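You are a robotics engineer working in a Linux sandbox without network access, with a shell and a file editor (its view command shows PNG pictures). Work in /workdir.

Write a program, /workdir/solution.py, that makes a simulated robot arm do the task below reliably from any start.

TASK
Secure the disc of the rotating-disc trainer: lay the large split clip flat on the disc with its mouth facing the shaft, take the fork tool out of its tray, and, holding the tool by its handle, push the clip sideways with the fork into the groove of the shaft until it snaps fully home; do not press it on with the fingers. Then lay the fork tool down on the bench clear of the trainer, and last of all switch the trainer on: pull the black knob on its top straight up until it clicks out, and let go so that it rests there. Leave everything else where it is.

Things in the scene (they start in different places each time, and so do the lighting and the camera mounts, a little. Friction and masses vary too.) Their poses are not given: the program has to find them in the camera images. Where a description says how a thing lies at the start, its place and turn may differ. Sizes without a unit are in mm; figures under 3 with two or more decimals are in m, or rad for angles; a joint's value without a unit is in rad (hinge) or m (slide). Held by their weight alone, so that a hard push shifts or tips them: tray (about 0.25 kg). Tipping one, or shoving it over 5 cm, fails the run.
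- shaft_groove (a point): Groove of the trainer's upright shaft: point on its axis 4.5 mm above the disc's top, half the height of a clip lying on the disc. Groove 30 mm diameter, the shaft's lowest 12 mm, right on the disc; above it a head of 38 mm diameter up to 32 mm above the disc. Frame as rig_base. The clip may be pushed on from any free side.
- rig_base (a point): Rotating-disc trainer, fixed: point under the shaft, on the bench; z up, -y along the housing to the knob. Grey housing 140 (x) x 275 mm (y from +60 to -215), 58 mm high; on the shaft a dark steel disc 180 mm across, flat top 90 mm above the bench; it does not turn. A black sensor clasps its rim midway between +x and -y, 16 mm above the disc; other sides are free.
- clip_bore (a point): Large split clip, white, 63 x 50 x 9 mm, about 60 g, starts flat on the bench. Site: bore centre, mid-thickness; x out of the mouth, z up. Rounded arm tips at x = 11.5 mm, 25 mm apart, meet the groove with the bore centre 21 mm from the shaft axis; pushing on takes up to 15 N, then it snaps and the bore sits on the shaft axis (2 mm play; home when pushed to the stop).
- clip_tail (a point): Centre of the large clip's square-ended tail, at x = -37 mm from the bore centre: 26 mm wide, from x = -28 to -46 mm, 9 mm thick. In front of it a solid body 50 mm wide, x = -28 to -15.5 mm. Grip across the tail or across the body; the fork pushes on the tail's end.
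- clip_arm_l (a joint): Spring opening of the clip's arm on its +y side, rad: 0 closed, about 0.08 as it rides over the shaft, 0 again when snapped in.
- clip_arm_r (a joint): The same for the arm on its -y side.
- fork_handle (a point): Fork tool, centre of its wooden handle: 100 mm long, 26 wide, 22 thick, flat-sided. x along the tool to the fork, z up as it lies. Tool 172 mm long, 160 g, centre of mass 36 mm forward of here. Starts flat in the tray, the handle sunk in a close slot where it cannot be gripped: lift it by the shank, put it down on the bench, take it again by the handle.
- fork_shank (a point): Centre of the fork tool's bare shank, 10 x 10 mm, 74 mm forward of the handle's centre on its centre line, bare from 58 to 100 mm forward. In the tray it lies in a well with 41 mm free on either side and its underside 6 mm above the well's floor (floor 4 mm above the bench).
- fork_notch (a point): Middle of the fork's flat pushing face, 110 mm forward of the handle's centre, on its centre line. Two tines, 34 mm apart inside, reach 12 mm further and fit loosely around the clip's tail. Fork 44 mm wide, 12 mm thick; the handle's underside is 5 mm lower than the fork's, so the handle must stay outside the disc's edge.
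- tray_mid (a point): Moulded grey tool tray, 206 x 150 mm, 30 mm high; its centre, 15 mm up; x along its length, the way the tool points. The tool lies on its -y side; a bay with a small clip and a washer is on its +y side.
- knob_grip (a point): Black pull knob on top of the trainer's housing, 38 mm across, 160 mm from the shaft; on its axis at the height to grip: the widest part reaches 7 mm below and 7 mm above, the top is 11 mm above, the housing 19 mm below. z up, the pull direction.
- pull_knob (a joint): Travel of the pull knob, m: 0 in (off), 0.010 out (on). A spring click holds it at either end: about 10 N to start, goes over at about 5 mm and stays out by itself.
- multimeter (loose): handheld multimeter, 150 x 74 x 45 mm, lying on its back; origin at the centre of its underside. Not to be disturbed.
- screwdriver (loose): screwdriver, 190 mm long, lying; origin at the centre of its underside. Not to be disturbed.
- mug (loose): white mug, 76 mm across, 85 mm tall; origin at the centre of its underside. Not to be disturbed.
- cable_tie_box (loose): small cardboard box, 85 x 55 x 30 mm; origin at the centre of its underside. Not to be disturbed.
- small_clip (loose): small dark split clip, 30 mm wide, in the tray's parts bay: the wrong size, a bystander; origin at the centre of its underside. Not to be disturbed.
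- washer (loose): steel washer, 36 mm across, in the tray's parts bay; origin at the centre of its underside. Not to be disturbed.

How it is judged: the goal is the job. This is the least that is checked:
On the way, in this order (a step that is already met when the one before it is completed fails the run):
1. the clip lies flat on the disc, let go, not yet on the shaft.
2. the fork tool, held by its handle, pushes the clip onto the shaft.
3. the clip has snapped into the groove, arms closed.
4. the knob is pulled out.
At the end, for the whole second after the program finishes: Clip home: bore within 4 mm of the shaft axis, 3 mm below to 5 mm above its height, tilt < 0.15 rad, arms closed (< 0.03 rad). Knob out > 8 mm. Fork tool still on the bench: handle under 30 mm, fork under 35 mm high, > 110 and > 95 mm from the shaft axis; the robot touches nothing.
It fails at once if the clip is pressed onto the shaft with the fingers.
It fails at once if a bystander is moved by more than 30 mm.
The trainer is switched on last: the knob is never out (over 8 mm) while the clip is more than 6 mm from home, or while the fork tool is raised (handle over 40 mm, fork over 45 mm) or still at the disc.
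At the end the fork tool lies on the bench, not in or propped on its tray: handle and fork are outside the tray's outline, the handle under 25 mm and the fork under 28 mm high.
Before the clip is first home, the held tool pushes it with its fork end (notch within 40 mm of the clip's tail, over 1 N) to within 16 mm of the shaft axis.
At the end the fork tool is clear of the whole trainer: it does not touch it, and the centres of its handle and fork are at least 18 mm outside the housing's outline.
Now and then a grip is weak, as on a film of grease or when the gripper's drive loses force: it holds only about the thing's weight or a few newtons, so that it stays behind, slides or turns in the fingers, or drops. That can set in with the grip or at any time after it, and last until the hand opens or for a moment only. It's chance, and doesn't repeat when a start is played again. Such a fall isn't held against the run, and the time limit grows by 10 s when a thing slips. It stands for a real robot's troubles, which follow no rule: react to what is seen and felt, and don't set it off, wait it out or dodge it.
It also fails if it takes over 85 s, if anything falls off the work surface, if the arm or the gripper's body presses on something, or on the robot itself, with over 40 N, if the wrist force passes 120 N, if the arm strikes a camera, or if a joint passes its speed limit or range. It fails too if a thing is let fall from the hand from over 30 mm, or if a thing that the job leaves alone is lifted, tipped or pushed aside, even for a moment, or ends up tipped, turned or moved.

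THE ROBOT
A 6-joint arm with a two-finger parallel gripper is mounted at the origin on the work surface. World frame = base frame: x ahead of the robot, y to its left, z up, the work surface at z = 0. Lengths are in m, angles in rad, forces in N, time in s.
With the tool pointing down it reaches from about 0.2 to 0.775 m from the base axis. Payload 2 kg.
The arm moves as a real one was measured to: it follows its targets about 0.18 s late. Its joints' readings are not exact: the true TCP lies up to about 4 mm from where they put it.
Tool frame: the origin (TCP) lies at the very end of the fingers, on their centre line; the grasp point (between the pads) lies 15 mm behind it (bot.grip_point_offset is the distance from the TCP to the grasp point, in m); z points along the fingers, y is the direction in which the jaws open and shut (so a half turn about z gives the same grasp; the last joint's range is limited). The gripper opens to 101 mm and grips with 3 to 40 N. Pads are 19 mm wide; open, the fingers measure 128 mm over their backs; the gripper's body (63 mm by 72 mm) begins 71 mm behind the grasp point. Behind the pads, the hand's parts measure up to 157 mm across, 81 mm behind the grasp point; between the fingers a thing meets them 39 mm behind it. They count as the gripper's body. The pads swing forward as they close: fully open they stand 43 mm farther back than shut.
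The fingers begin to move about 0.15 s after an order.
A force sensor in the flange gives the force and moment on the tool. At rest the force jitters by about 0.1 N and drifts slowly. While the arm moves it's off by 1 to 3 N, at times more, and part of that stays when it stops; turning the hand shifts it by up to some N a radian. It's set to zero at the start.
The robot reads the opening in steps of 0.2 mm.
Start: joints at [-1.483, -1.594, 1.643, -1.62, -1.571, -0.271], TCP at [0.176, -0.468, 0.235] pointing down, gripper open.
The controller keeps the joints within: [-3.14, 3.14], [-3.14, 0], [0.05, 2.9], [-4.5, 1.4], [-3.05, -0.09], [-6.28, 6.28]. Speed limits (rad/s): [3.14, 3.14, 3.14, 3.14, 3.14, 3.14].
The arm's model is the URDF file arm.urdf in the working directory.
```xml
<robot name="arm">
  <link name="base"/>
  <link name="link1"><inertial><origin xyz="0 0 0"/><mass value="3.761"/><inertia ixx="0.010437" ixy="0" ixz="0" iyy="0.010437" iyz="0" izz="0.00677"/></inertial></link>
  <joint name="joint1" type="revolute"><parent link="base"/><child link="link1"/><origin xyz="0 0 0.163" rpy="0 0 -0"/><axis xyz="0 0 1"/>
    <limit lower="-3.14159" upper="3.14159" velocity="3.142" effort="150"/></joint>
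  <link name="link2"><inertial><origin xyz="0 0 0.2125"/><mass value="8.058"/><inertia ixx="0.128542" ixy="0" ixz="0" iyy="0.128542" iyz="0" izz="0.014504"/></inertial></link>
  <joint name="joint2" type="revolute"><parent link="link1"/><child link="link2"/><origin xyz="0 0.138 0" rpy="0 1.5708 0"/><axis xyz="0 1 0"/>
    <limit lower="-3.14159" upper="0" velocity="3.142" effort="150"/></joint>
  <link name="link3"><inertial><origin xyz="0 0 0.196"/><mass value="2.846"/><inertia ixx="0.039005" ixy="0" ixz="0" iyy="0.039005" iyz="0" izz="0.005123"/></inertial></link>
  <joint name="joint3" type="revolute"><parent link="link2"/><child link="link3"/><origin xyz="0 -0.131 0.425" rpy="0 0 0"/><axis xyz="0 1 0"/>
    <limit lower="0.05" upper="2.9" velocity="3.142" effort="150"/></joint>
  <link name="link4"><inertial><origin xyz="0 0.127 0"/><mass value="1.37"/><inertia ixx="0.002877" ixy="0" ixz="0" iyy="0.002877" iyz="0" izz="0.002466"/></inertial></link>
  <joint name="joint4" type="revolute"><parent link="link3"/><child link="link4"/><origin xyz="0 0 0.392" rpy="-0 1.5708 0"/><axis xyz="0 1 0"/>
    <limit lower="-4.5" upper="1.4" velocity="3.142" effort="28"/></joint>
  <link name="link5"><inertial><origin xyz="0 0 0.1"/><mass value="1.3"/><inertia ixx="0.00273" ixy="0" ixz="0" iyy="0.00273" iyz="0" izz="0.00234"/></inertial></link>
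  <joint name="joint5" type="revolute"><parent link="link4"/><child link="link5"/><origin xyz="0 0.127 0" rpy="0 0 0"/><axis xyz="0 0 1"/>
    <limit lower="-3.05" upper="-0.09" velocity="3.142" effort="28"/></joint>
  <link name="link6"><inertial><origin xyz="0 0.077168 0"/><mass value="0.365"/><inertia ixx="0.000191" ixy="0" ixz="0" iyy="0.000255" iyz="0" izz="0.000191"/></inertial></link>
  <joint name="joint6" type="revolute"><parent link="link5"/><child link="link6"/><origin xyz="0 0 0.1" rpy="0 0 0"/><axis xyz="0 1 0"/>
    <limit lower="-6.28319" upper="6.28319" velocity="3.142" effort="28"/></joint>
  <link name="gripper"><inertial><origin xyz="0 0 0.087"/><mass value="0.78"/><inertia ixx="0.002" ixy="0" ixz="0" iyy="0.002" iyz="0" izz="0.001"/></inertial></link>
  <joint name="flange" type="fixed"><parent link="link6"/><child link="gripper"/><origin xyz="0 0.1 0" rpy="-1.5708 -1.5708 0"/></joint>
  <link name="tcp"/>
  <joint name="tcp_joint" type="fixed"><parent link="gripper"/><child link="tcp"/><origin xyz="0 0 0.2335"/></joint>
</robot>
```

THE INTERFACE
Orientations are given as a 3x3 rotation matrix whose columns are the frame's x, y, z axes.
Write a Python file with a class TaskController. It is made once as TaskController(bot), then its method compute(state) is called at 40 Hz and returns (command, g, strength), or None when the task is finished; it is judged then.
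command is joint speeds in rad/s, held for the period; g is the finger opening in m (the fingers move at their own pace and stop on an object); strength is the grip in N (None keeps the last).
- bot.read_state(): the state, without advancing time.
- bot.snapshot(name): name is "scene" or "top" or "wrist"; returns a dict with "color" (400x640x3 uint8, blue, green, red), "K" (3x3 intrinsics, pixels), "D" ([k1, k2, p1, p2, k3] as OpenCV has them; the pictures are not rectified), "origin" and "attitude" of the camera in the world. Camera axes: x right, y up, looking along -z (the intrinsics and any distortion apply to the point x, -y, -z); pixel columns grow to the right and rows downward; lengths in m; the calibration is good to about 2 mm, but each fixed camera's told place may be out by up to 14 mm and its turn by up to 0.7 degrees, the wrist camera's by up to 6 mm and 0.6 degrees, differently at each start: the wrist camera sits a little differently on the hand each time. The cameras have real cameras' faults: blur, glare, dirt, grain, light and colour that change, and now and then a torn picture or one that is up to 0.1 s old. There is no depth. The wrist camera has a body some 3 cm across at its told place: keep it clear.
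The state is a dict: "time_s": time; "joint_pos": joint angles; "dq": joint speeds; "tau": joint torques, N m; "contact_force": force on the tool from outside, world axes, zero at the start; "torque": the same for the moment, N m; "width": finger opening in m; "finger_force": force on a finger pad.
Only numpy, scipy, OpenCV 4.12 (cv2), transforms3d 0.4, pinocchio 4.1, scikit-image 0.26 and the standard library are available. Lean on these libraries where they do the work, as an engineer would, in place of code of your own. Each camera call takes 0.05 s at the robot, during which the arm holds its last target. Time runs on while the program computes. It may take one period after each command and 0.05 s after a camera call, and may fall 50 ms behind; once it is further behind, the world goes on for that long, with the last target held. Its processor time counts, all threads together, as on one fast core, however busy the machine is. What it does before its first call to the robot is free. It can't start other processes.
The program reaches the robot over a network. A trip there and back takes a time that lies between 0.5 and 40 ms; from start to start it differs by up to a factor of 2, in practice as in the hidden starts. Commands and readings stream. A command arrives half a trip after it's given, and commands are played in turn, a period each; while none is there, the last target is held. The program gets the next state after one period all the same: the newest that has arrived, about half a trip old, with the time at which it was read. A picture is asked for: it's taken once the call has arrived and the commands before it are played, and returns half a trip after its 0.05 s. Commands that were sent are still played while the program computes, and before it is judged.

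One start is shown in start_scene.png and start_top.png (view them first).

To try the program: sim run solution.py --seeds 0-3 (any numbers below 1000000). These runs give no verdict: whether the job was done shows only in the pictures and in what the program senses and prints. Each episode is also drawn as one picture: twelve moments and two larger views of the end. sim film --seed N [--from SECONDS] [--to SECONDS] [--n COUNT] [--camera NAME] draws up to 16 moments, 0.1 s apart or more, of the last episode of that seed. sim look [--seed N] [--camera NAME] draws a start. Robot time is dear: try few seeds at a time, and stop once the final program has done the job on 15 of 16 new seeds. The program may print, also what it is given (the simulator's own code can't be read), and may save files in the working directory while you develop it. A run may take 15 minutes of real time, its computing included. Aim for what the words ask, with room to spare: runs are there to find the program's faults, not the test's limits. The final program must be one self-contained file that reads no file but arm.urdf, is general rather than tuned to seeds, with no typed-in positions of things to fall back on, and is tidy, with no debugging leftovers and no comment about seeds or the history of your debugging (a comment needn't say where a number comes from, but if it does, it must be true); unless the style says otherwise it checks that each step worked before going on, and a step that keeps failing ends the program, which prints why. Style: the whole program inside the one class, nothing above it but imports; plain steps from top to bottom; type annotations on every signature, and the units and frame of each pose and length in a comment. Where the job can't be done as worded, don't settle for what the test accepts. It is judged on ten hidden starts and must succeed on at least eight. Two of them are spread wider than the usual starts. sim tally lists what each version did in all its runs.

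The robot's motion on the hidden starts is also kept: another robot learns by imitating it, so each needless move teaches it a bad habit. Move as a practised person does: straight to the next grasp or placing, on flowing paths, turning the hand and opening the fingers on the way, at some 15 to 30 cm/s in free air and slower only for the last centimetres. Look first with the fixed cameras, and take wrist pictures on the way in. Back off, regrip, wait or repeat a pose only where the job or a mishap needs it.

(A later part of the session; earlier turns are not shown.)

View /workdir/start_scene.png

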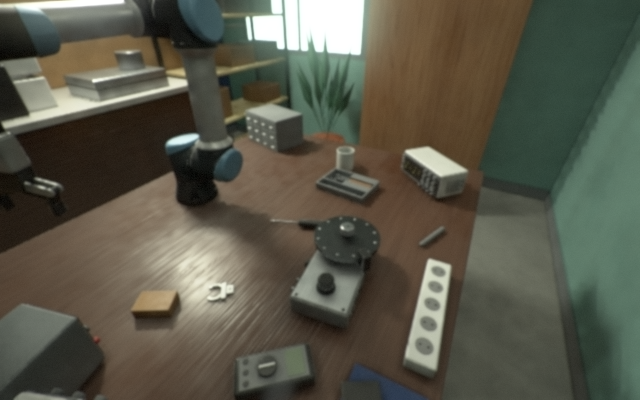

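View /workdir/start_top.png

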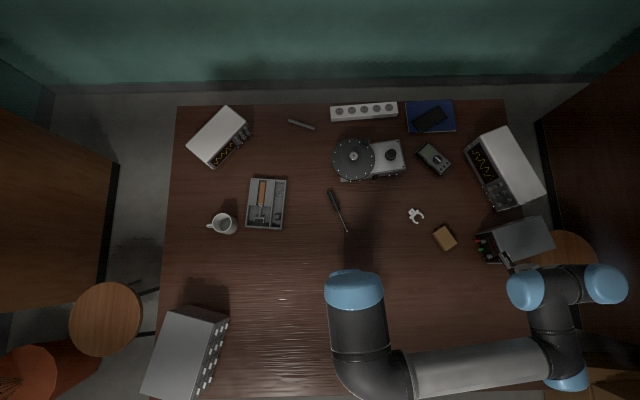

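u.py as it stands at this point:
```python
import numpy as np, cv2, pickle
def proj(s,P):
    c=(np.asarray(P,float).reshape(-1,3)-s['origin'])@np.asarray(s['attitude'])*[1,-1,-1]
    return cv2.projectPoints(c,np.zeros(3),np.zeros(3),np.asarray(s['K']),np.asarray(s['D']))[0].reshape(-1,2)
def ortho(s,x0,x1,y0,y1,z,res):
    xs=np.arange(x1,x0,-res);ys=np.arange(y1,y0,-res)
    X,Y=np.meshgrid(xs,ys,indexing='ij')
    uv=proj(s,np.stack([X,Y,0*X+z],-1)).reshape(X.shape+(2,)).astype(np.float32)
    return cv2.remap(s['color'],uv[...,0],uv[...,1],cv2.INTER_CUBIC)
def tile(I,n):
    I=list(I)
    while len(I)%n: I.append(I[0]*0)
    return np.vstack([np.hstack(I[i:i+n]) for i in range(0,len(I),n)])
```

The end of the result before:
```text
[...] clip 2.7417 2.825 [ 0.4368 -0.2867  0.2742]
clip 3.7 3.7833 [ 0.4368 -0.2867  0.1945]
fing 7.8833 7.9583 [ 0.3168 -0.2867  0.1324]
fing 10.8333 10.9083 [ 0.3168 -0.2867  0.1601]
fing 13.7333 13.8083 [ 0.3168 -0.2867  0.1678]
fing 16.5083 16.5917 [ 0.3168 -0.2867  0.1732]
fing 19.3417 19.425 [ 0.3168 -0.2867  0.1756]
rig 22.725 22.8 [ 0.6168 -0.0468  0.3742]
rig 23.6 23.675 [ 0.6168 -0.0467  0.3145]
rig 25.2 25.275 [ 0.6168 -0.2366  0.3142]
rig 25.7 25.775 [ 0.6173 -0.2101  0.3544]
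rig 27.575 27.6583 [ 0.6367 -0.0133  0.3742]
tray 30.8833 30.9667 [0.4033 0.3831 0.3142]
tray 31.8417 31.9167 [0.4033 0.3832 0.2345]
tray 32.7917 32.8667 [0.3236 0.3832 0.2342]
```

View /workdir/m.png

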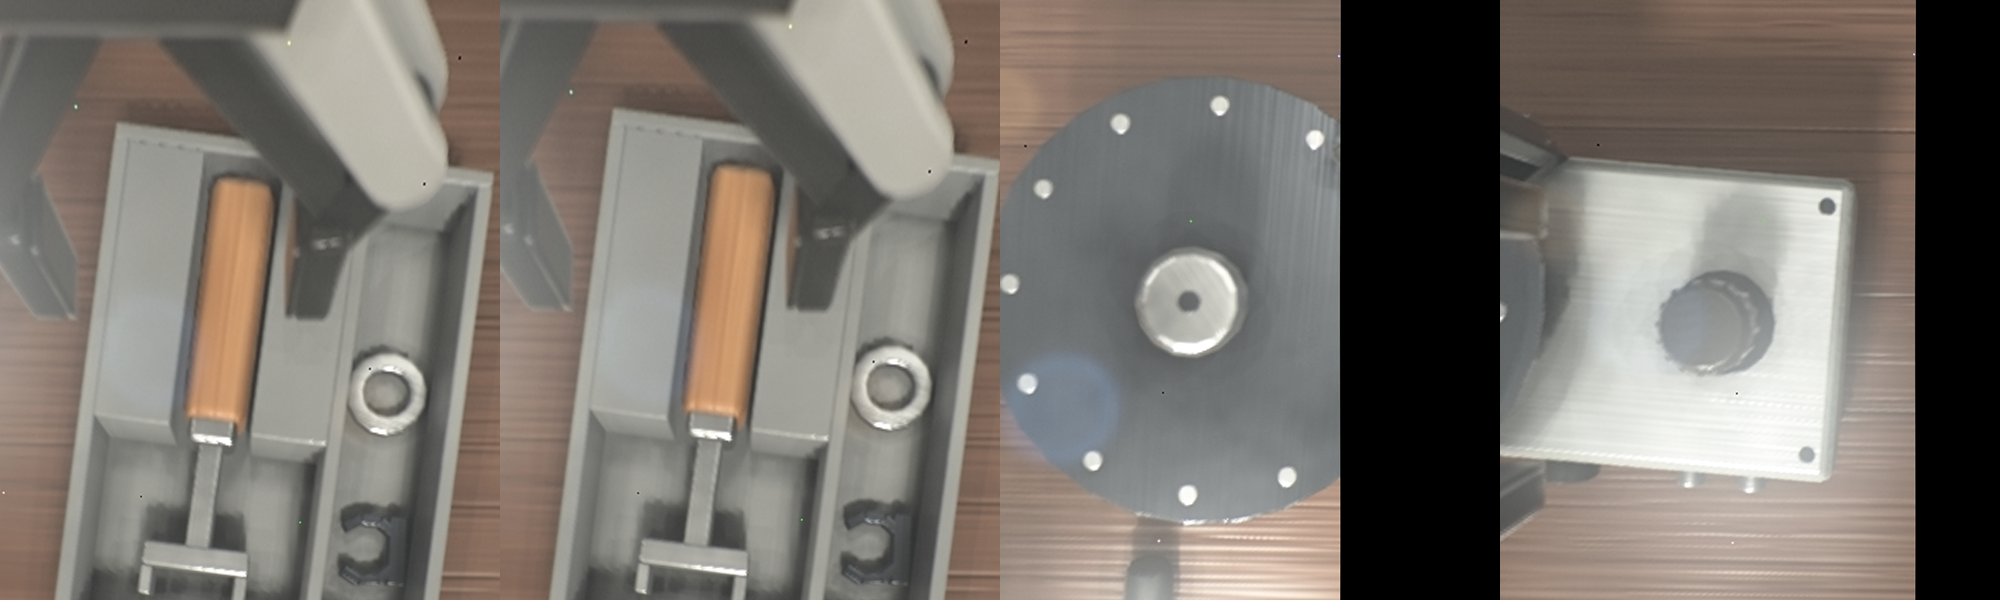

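```bash
cd /workdir; python -c "
from u import *
P=[pickle.load(open(f'd/p_{k}.pkl','rb')) for k in range(24)]
I=[]
for k in (0,4,11,23):
  im=P[k]['wrist']['color']
  a=np.hstack([im[250:400,110:290],im[250:400,450:630]]); a=(255*(a/255.)**.6).astype('uint8')
  I.append(cv2.resize(a,None,fx=2.7,fy=2.7,interpolation=2))
cv2.imwrite('m.png',tile(I,2))
I=[]
for k in (0,2,3,6,7,9,10,11,17,20):
  w=P[k]['wrist'];o=ortho(w,.2,.55,-.5,-.1,.009,.002);b=cv2.GaussianBlur(o[...,0].astype('f'),(0,0),4)-cv2.GaussianBlur(o[...,0].astype('f'),(0,0),12)
  b[cv2.erode(o[...,2],np.ones((15,15)))==0]=0
  r,c=np.unravel_index(b.argmax(),b.shape);x=.55-r*.002;y=-.1-c*.002
  I.append(ortho(w,x-.055,x+.055,y-.055,y+.055,.009,.0003)[:360,:360])
cv2.imwrite('m2.png',tile(I,5))
"
```

View /workdir/m.png

View /workdir/m2.png

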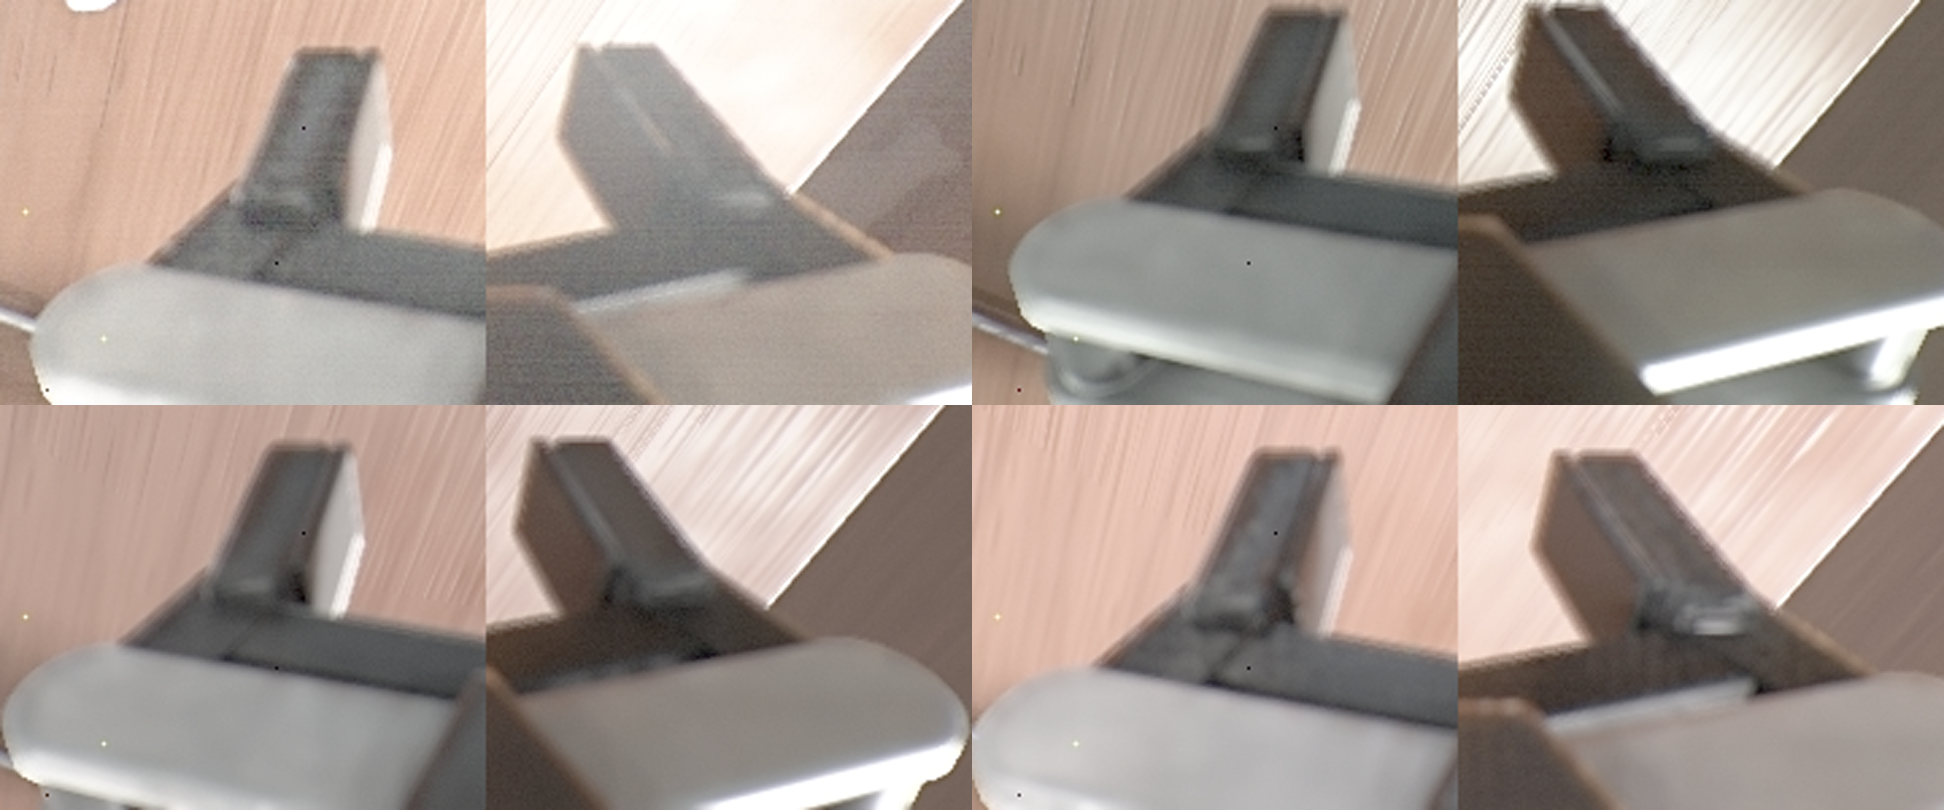

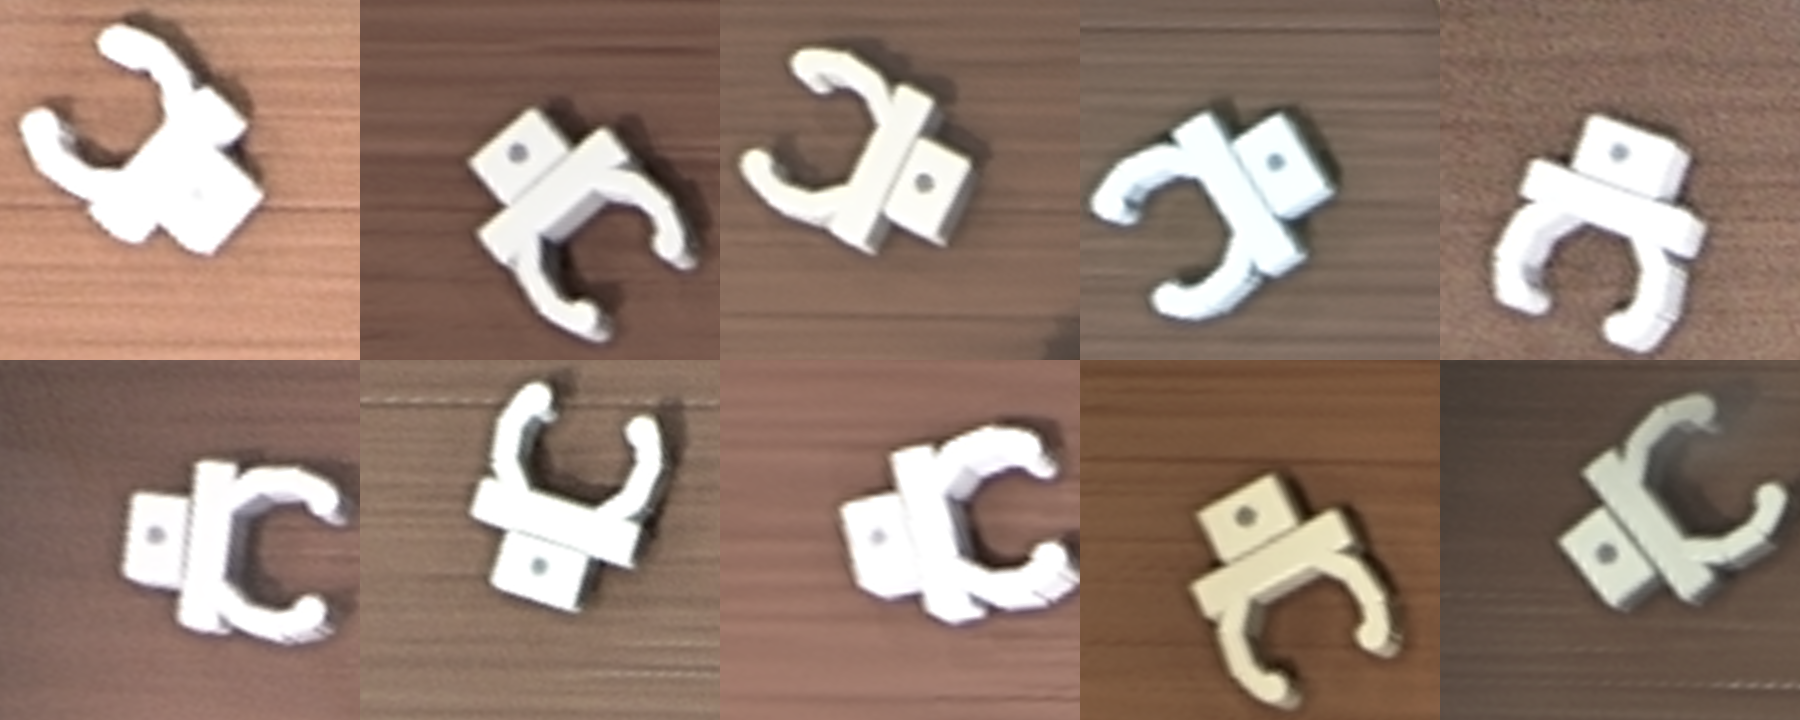

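```bash
cd /workdir; cat > f1.py <<'E'
from u import *
P=[pickle.load(open(f'd/p_{k}.pkl','rb')) for k in range(24)]
Rc=np.array([[6.71078e-05,0.907761,0.419488],[1,-0.000415582,0.000739332],[0.000845468,0.419488,-0.907761]]);pc=np.array([0.0966967,-0.01684,-0.174216])
ys=np.arange(-.09,.09,.0001);zs=np.arange(-.03,-.1,-.0001);Z,Y=np.meshgrid(zs,ys,indexing='ij')
w=dict(P[0]['wrist'],origin=pc,attitude=Rc)
uv=proj(w,np.stack([0*Y+.008,Y,Z],-1)).reshape(Y.shape+(2,)).astype('f')
A=[cv2.remap(p['wrist']['color'],uv[...,0],uv[...,1],2).astype('f') for p in P]
# align by translation to the mean
G=[np.log(cv2.GaussianBlur(a[...,2],(0,0),6)+10) for a in A];G=[g-cv2.GaussianBlur(g,(0,0),40) for g in G]
ref=G[11][60:420,200:1600]
S=np.array([cv2.minMaxLoc(cv2.matchTemplate(np.pad(g,60,'edge'),ref,cv2.TM_CCOEFF_NORMED))[3] for g in G],float);S-=S.mean(0);print(S/10,S.std(0)/10)
M=np.mean([cv2.warpAffine(a,np.float32([[1,0,-s[0]],[0,1,-s[1]]]),a.shape[1::-1]) for a,s in zip(A,S)],0)
M=(255*(M/255).clip(0,1)**.7).astype('uint8')
for y in range(-90,90,10): cv2.line(M,((y+90)*10,0),((y+90)*10,700),(255,0,0),1);cv2.putText(M,str(y),((y+90)*10,15),0,.5,(0,0,0))
for z in range(30,100,10): cv2.line(M,(0,(z-30)*10),(1800,(z-30)*10),(255,0,0),1);cv2.putText(M,str(z),(0,(z-30)*10),0,.5,(0,0,0))
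cv2.imwrite('m.png',M)
E
python f1.py
```

View /workdir/m.png

```text
[[ -0.07916667   3.8125    ]
 [ -4.67916667   1.8125    ]
 [  1.62083333  -0.9875    ]
 [ -1.47916667   4.1125    ]
 [  1.42083333  -7.6875    ]
 [  5.52083333 -10.9875    ]
 [ -0.57916667  -1.1875    ]
 [  2.22083333   1.3125    ]
 [ -4.87916667   0.9125    ]
 [  3.42083333  -1.5875    ]
 [ -0.57916667   4.0125    ]
 [ -5.57916667   1.0125    ]
 [  3.82083333   0.5125    ]
 [  2.62083333  -2.9875    ]
 [ -2.27916667   5.2125    ]
 [ -3.17916667  -0.4875    ]
 [ -0.17916667   2.4125    ]
 [  3.12083333  -4.4875    ]
 [ -4.07916667   0.7125    ]
 [  1.82083333  -1.1875    ]
 [ -0.67916667   5.9125    ]
 [  3.42083333  -4.3875    ]
 [ -0.97916667  -0.3875    ]
 [  0.22083333   4.6125    ]] [2.96591458 3.97516378]
```

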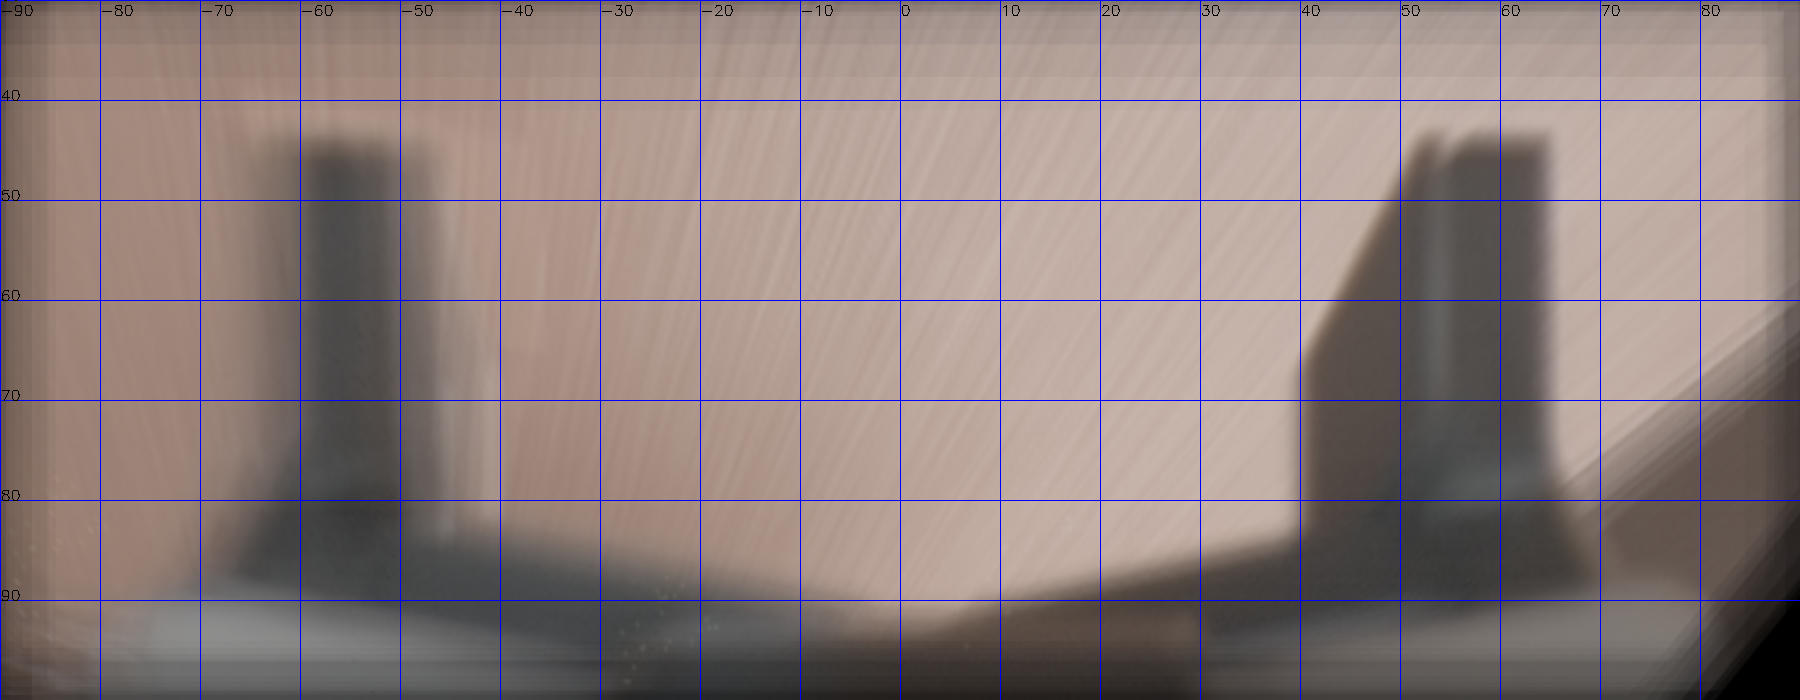

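```bash
cd /workdir; cat > vis.py <<'E'
import cv2
import numpy as np
from scipy.optimize import least_squares
from scipy.spatial.transform import Rotation


class V:
    GREY, BLUE, RED, WARM = range(4)
    CHANNELS = np.array([[1/3, 1/3, 1/3], [1, 0, 0], [0, 0, 1], [-1, 0, 1]], np.float32)

    def __init__(self):
        self.make_models()

    # MODELS
    @staticmethod
    def outline(corners: list | np.ndarray, z: float, step: float, channel: int, sign: int,
                wall: float = 0.0) -> np.ndarray:
        line = np.array(corners, float)
        if line.shape[1] == 2:
            line = np.c_[line, np.full(len(line), z)]
        rows = []
        for a, b in zip(line[:-1], line[1:]):
            length = np.linalg.norm(b - a)
            count = max(1, round(length / step))
            for share in (np.arange(count) + 0.5) / count:
                rows.append([*(a + share * (b - a)) / 1000, *(b - a) / length, wall / 1000, channel, sign])
        return np.array(rows)

    @staticmethod
    def arc(x: float, y: float, radius: float, count: int, first: float = 0.0, last: float = 360.0) -> np.ndarray:
        angle = np.radians(np.linspace(first, last, count + 1))
        radius /= np.cos((angle[1] - angle[0]) / 2)
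        return np.c_[x + radius * np.cos(angle), y + radius * np.sin(angle)]

    @staticmethod
    def mirrored(*parts: np.ndarray) -> np.ndarray:
        half = np.vstack(parts)
        return np.vstack([half, half * [1, -1, 1, -1, 1, -1, 1, 1, 1]])

    def make_models(self) -> None:
        edge, arc = self.outline, self.arc
        grey, blue, red, warm = self.GREY, self.BLUE, self.RED, self.WARM
        self.clip_edges = self.mirrored(
            edge([(-15.5, 25), (-28, 25), (-28, 13), (-46, 13), (-46, 0)], 9, 3, blue, 1, 9),
            edge(arc(0, 0, 24.5, 7, 62, 120), 9, 9, blue, 1, 9),
            edge(arc(11.5, 17.5, 5, 5, -120, 70), 9, 9, blue, 1, 9),
            edge(arc(0, 0, 16, 8, 180, 75), 9, 9, blue, 1, 9))
        handle = self.mirrored(edge([(46, 13), (-46, 13)], 23, 5, warm, 1),
                               edge([(-50, 10), (-50, 0)], 23, 4, warm, 1),
                               edge([(50, 0), (50, 9)], 22, 4, warm, 1))
        self.fork_edges = self.mirrored(edge(
            [(110, 0), (110, 17), (122, 17), (122, 22), (100, 22), (100, 5), (60, 5)], 17, 3, grey, 0))
        self.tool_edges = np.vstack([handle, self.fork_edges])
        tray = edge([(-61, -46), (145, -46), (145, 104), (-61, 104), (-61, -46)], 26, 12, warm, -1)
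        self.tray_edges = np.vstack([handle, handle, tray, self.fork_edges[::3]])
        dots = [edge(arc(x, y, 3.5, 6), 90, 9, grey, 1) for x, y in arc(0, 0, 78 * np.cos(np.pi / 12), 12)[:-1]]
        self.knob_edges = edge(arc(0, -160, 19, 24), 80, 9, grey, -1)
        housing = edge([(-70, -70), (-70, -215), (70, -215), (70, -100)], 55, 10, blue, 1)
        head = edge(arc(0, 0, 19, 24), 119, 9, grey, 1)
        self.rig_outline = np.vstack([housing, head, self.knob_edges,
                                      edge(arc(0, 0, 90, 14, 225, 295), 90, 99, grey, -1),
                                      edge(arc(0, 0, 90, 32, -20, 200), 90, 99, warm, -1)])
        self.rig_edges = np.vstack([self.rig_outline, *dots, edge(arc(0, 0, 3.3, 8), 122, 9, grey, -1)])
        self.finger_edges = np.vstack([
            edge([(8, 64, -74), (8, 64, -46)], 0, 2, red, -1),
            edge([(8, 63, -43), (8, 56, -43)], 0, 1, red, -1),
            edge([(6, 50.5, -43), (-7, 50.5, -43)], 0, 2, red, -1),
            edge([(-8.5, 50.5, -46), (-8.5, 50.5, -62)], 0, 2, red, -1),
            edge([(8, 37, -83.7), (8, 10, -90.7)], 0, 3, red, -1),
            edge([(8, -10, -90.7), (8, -37, -83.7)], 0, 3, red, -1),
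            edge([(8, -56, -43), (8, -63, -43)], 0, 1, red, -1),
            edge([(8, -64, -46), (8, -64, -74)], 0, 2, red, -1)])

    # VISION
    @staticmethod
    def frame(pose: np.ndarray) -> np.ndarray:
        c, s = np.cos(pose[3]), np.sin(pose[3])
        return np.array([[c, -s, 0, pose[0]], [s, c, 0, pose[1]], [0, 0, 1, pose[2]], [0, 0, 0, 1]])

    def make_view(self, shot: dict) -> dict:
        camera = np.eye(4)
        camera[:3, :3], camera[:3, 3] = np.array(shot["attitude"]) * [1, -1, -1], shot["origin"]
        image = cv2.transform(cv2.GaussianBlur(shot["color"].astype(np.float32), (5, 5), 0.8), self.CHANNELS)
        return {"image": image, "K": np.array(shot["K"]), "D": np.array(shot["D"]), "camera": camera}

    @staticmethod
    def project(view: dict, camera: np.ndarray, points: np.ndarray) -> np.ndarray:
        local = (points - camera[:3, 3]) @ camera[:3, :3]
        return cv2.projectPoints(local, np.zeros(3), np.zeros(3), view["K"], view["D"])[0][:, 0]

    @staticmethod
    def plan_view(view: dict, corner: np.ndarray, size: np.ndarray, cell: float) -> np.ndarray:
        camera = view["camera"]
        to_ray = camera[:3, :3].T @ np.c_[[cell, 0, 0], [0, cell, 0], corner - camera[:3, 3]]
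        maps = cv2.initUndistortRectifyMap(view["K"], view["D"], np.linalg.inv(to_ray), np.eye(3),
                                           (int(size[0]), int(size[1])), cv2.CV_32FC1)
        return cv2.remap(view["image"], *maps, cv2.INTER_LINEAR, borderMode=cv2.BORDER_REPLICATE)

    def search(self, view: dict, edges: np.ndarray, guess: np.ndarray, reach: tuple[float, float],
               turn: float, cell: float) -> tuple[np.ndarray, float]:
        level = np.median(edges[:, 2])
        eye = view["camera"][:3, 3] - guess[:3]
        radius = np.linalg.norm(edges[:, :2], axis=1)
        border = int((radius.max() + np.ptp(edges[:, 2]) * 2) / cell) + 2
        half = np.ceil(np.array(reach) / cell).astype(int)
        corner = np.r_[guess[:2] - (half + border) * cell, guess[2] + level]
        plan = self.plan_view(view, corner, 2 * (half + border) + 1, cell)
        direction = {}
        for channel in np.unique(edges[:, 7]).astype(int):
            layer = cv2.GaussianBlur(plan[..., channel], (5, 5), 0.7)
            gx, gy = cv2.Sobel(layer, -1, 1, 0, scale=1 / 8), cv2.Sobel(layer, -1, 0, 1, scale=1 / 8)
            size = cv2.magnitude(gx, gy)
            size += 3 * np.median(size[::3, ::3]) + 1
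            for k in range(16):
                response = (gx * float(np.cos(k * np.pi / 8)) + gy * float(np.sin(k * np.pi / 8))) / size
                direction[channel, k, 1], direction[channel, k, -1] = -response, response
                direction[channel, k, 0] = np.abs(response) - np.float32(0.1)
        best, best_score = guess, -1.0
        columns, rows = 2 * half + 1
        for yaw in guess[3] + np.linspace(-turn, turn, 2 * int(turn * radius.mean() / cell / 1.3) + 1):
            spin = self.frame([0, 0, 0, yaw])[:2, :2]
            shrink = ((eye[2] - level) / (eye[2] - edges[:, 2]))[:, None]
            cells = np.rint((eye[:2] + (edges[:, :2] @ spin.T - eye[:2]) * shrink) / cell).astype(int) + border
            outward = np.rint((np.arctan2(-edges[:, 3], edges[:, 4]) + yaw) * 8 / np.pi) % 16
            score = np.zeros((rows, columns), np.float32)
            keys = np.c_[cells.clip(0, 2 * border), edges[:, 7], outward, edges[:, 8]].astype(int).tolist()
            for u, v, channel, k, sign in keys:
                score += direction[channel, k, sign][v:v + rows, u:u + columns]
            _, top, _, place = cv2.minMaxLoc(score)
            if top > best_score:
                best, best_score = np.r_[guess[:2] + (place - half) * cell, guess[2], yaw], top
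        return best, best_score / len(edges)

    def match_edges(self, view: dict, camera: np.ndarray, edges: np.ndarray, span: int) -> tuple:
        points = edges[:, :3].copy()
        to_eye = camera[:3, 3] - points
        facing = (to_eye[:, 0] * edges[:, 4] - to_eye[:, 1] * edges[:, 3] > 0.1 * to_eye[:, 2]) & (edges[:, 6] > 0)
        points[facing, 2] -= edges[facing, 6]
        pixels = self.project(view, camera, points)
        along = self.project(view, camera, points + 0.001 * edges[:, 3:6]) - pixels
        normal = along[:, ::-1] * [-1, 1] / np.linalg.norm(along, axis=1, keepdims=True)
        steps = np.arange(-span - 1, span + 1.01, 0.5)
        samples = (pixels[:, None] + steps[:, None] * normal[:, None]).astype(np.float32)
        profile = cv2.remap(view["image"], samples, None, cv2.INTER_LINEAR, borderMode=cv2.BORDER_REPLICATE)
        fall = profile[:, :-2] - profile[:, 2:]
        index = np.arange(len(edges))
        signed = fall[index, :, edges[:, 7].astype(int)] * edges[:, 8:]
        fall = np.where(edges[:, 8:] == 0, np.abs(fall).max(axis=2), signed)
        peak = (fall[:, 1:-1] >= fall[:, :-2]) & (fall[:, 1:-1] > fall[:, 2:])
        k = 1 + np.argmax(fall[:, 1:-1] * peak * np.exp(-(steps[2:-2] / span) ** 2), axis=1)
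        before, top, after = fall[index, k - 1], fall[index, k], fall[index, k + 1]
        offset = steps[k + 1] + 0.25 * ((after - before) / np.maximum(2 * top - before - after, 1e-6)).clip(-1, 1)
        weight = np.clip(top / 6, 0, 1) * peak[index, k - 1] * np.where(facing, 0.5, 1)
        seen = np.all((pixels > 4) & (pixels < np.array(view["image"].shape[1::-1]) - 5), axis=1)
        if "hand" in view:
            seen &= view["hand"][tuple((pixels[:, ::-1] * seen[:, None]).astype(int).T)] == 0
        return points[seen], (pixels + offset[:, None] * normal)[seen], normal[seen], weight[seen]

    def fit(self, view: dict, edges: np.ndarray, camera_at, start: np.ndarray, spread: np.ndarray,
            spans: tuple[int, ...]) -> tuple[np.ndarray, float]:
        def gaps(x: np.ndarray) -> np.ndarray:
            return np.sum((self.project(view, camera_at(start + x * spread), points) - found) * normal, axis=1)

        def residuals(x: np.ndarray) -> np.ndarray:
            return np.r_[gaps(x) * weight, x * 0.5]

        x = np.zeros(len(start))
        for span in spans:
            points, found, normal, weight = self.match_edges(view, camera_at(start + x * spread), edges, span)
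            if len(points) < 15:
                return start, 0.0
            x = least_squares(residuals, x, loss="soft_l1", f_scale=span / 6, max_nfev=4).x
        return start + x * spread, float(np.mean((np.abs(gaps(x)) < 1.2) & (weight > 0.3)))

    def refine(self, view: dict, edges: np.ndarray, pose: np.ndarray, height_spread: float = 1e-5):
        def camera_at(p: np.ndarray) -> np.ndarray:
            return np.linalg.solve(self.frame(p), view["camera"])
        return self.fit(view, edges, camera_at, pose, np.array([0.01, 0.01, height_spread, 0.1]), (4, 3, 2))
E
cat >> u.py <<'E'
def draw(v,view,img,edges,pose,col=(0,255,0),k=1,cam=None):
    cam=np.linalg.solve(v.frame(pose),view['camera']) if cam is None else cam
    for p in v.project(view,cam,edges[:,:3]):
        if np.abs(p).max()<5000: cv2.circle(img,tuple(np.rint(((p+.5)*k-.5)*8).astype(int).tolist()),8,col,-1,16,3)
E
cat > t1.py <<'E'
from u import *; from vis import V; import time
cv2.setNumThreads(1)
v=V();I=[]
for k in range(24):
    p=pickle.load(open(f'd/p_{k}.pkl','rb'));view=v.make_view(p['top']);im=cv2.resize(p['top']['color'],None,fx=2,fy=2,interpolation=2);o=[];t=time.process_time()
    for e,z in((v.clip_edges[::2],0),(v.rig_outline,0),(v.tray_edges,.004)):
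        a,s=v.search(view,e,np.array([.47,0,z,0]),(.33,.55),np.pi,.004)
        a,s2=v.search(view,e,a,(.015,.015),.2,.002)
        o.append(f'{a.round(3)} {s:.2f} {s2:.2f}');draw(v,view,im,e,a,k=2)
    print(k,*o,round(time.process_time()-t,2));I.append(im[240:520,430:930])
cv2.imwrite('m.png',tile(I,4))
E
python t1.py
```

View /workdir/m.png

```text
0 [ 0.372 -0.248  0.     0.839] 0.81 0.85 [ 0.636 -0.016  0.    -0.111] 0.83 0.81 [0.668 0.238 0.004 2.906] 0.64 0.60 1.27
1 [ 0.504 -0.322  0.    -0.185] 0.82 0.86 [0.61  0.066 0.    0.221] 0.78 0.73 [0.576 0.404 0.004 2.866] 0.71 0.67 0.93
2 [ 0.41  -0.282  0.    -2.402] 0.81 0.83 [ 0.608 -0.028  0.     0.089] 0.79 0.77 [0.484 0.4   0.004 2.906] 0.72 0.71 0.72
3 [ 0.458 -0.292  0.     1.109] 0.79 0.81 [ 0.626 -0.012  0.    -0.066] 0.75 0.71 [0.458 0.392 0.004 3.025] 0.61 0.59 0.72
4 [ 0.49  -0.3    0.    -1.478] 0.82 0.84 [ 0.628  0.01   0.    -0.111] 0.82 0.77 [0.558 0.386 0.004 2.827] 0.76 0.73 0.74
5 [ 0.438 -0.35   0.    -0.924] 0.79 0.83 [ 0.63   0.034  0.    -0.022] 0.81 0.78 [0.498 0.428 0.004 2.985] 0.74 0.72 0.78
6 [ 0.324 -0.28   0.     2.118] 0.79 0.85 [ 0.626  0.042  0.    -0.022] 0.84 0.80 [ 0.618  0.324  0.004 -2.985] 0.76 0.73 0.76
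7 [ 0.374 -0.228  0.     2.772] 0.76 0.81 [ 0.622 -0.012  0.     0.022] 0.73 0.69 [ 0.438  0.394  0.004 -2.827] 0.60 0.59 0.81
8 [ 0.436 -0.348  0.     2.302] 0.79 0.82 [0.616 0.04  0.    0.177] 0.82 0.78 [ 0.57   0.34   0.004 -3.063] 0.72 0.68 0.76
9 [ 0.394 -0.268  0.    -1.663] 0.68 0.68 [ 0.652 -0.008  0.     0.155] 0.70 0.65 [0.598 0.298 0.004 3.025] 0.53 0.51 0.76
10 [ 0.348 -0.366  0.    -0.27 ] 0.75 0.84 [ 0.588  0.008  0.    -0.088] 0.78 0.75 [0.51  0.376 0.004 2.63 ] 0.71 0.68 0.77
11 [ 0.442 -0.216  0.    -1.294] 0.80 0.84 [ 0.64  -0.02   0.    -0.066] 0.82 0.79 [ 0.608  0.318  0.004 -2.827] 0.75 0.72 0.71
12 [ 0.494 -0.14   0.    -2.587] 0.76 0.78 [ 0.652  0.046  0.    -0.022] 0.74 0.71 [0.514 0.296 0.004 2.827] 0.62 0.58 0.77
13 [ 0.462 -0.118  0.    -2.033] 0.80 0.81 [ 0.61   0.054  0.    -0.066] 0.82 0.79 [0.562 0.412 0.004 2.867] 0.74 0.72 0.74
14 [ 0.438 -0.39   0.    -0.47 ] 0.75 0.78 [ 0.616 -0.01   0.     0.   ] 0.73 0.68 [ 0.59   0.32   0.004 -2.749] 0.65 0.63 0.67
15 [ 0.454 -0.202  0.     0.   ] 0.81 0.86 [ 0.63   0.042  0.    -0.088] 0.82 0.79 [ 0.518  0.428  0.004 -2.749] 0.76 0.74 0.66
16 [ 0.5   -0.128  0.     0.   ] 0.82 0.84 [0.636 0.008 0.    0.177] 0.72 0.68 [0.638 0.32  0.004 2.827] 0.71 0.68 0.71
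17 [ 0.324 -0.276  0.    -2.687] 0.77 0.82 [ 0.62  -0.012  0.     0.022] 0.84 0.80 [ 0.528  0.396  0.004 -3.023] 0.73 0.73 0.8
18 [ 0.456 -0.372  0.     0.185] 0.83 0.86 [ 0.628  0.062  0.    -0.088] 0.82 0.77 [ 0.624  0.276  0.004 -3.102] 0.74 0.72 0.74
19 [ 0.548 -0.286  0.     2.033] 0.80 0.81 [ 0.614 -0.008  0.     0.066] 0.81 0.79 [0.496 0.188 0.004 3.063] 0.74 0.72 0.67
20 [ 0.358 -0.296  0.    -0.924] 0.77 0.80 [ 0.618  0.034  0.    -0.088] 0.81 0.79 [0.538 0.302 0.004 3.063] 0.74 0.74 0.68
21 [ 0.51  -0.274  0.     2.957] 0.79 0.82 [ 0.648  0.024  0.    -0.088] 0.80 0.77 [ 0.44   0.42   0.004 -2.827] 0.75 0.75 0.66
22 [ 0.426 -0.368  0.    -2.033] 0.82 0.82 [ 0.614 -0.026  0.     0.088] 0.83 0.79 [ 0.518  0.46   0.004 -2.475] 0.69 0.69 0.69
23 [ 0.482 -0.24   0.     1.478] 0.80 0.82 [ 0.63   0.006  0.    -0.088] 0.79 0.77 [0.55  0.286 0.004 2.827] 0.73 0.68 0.73
```

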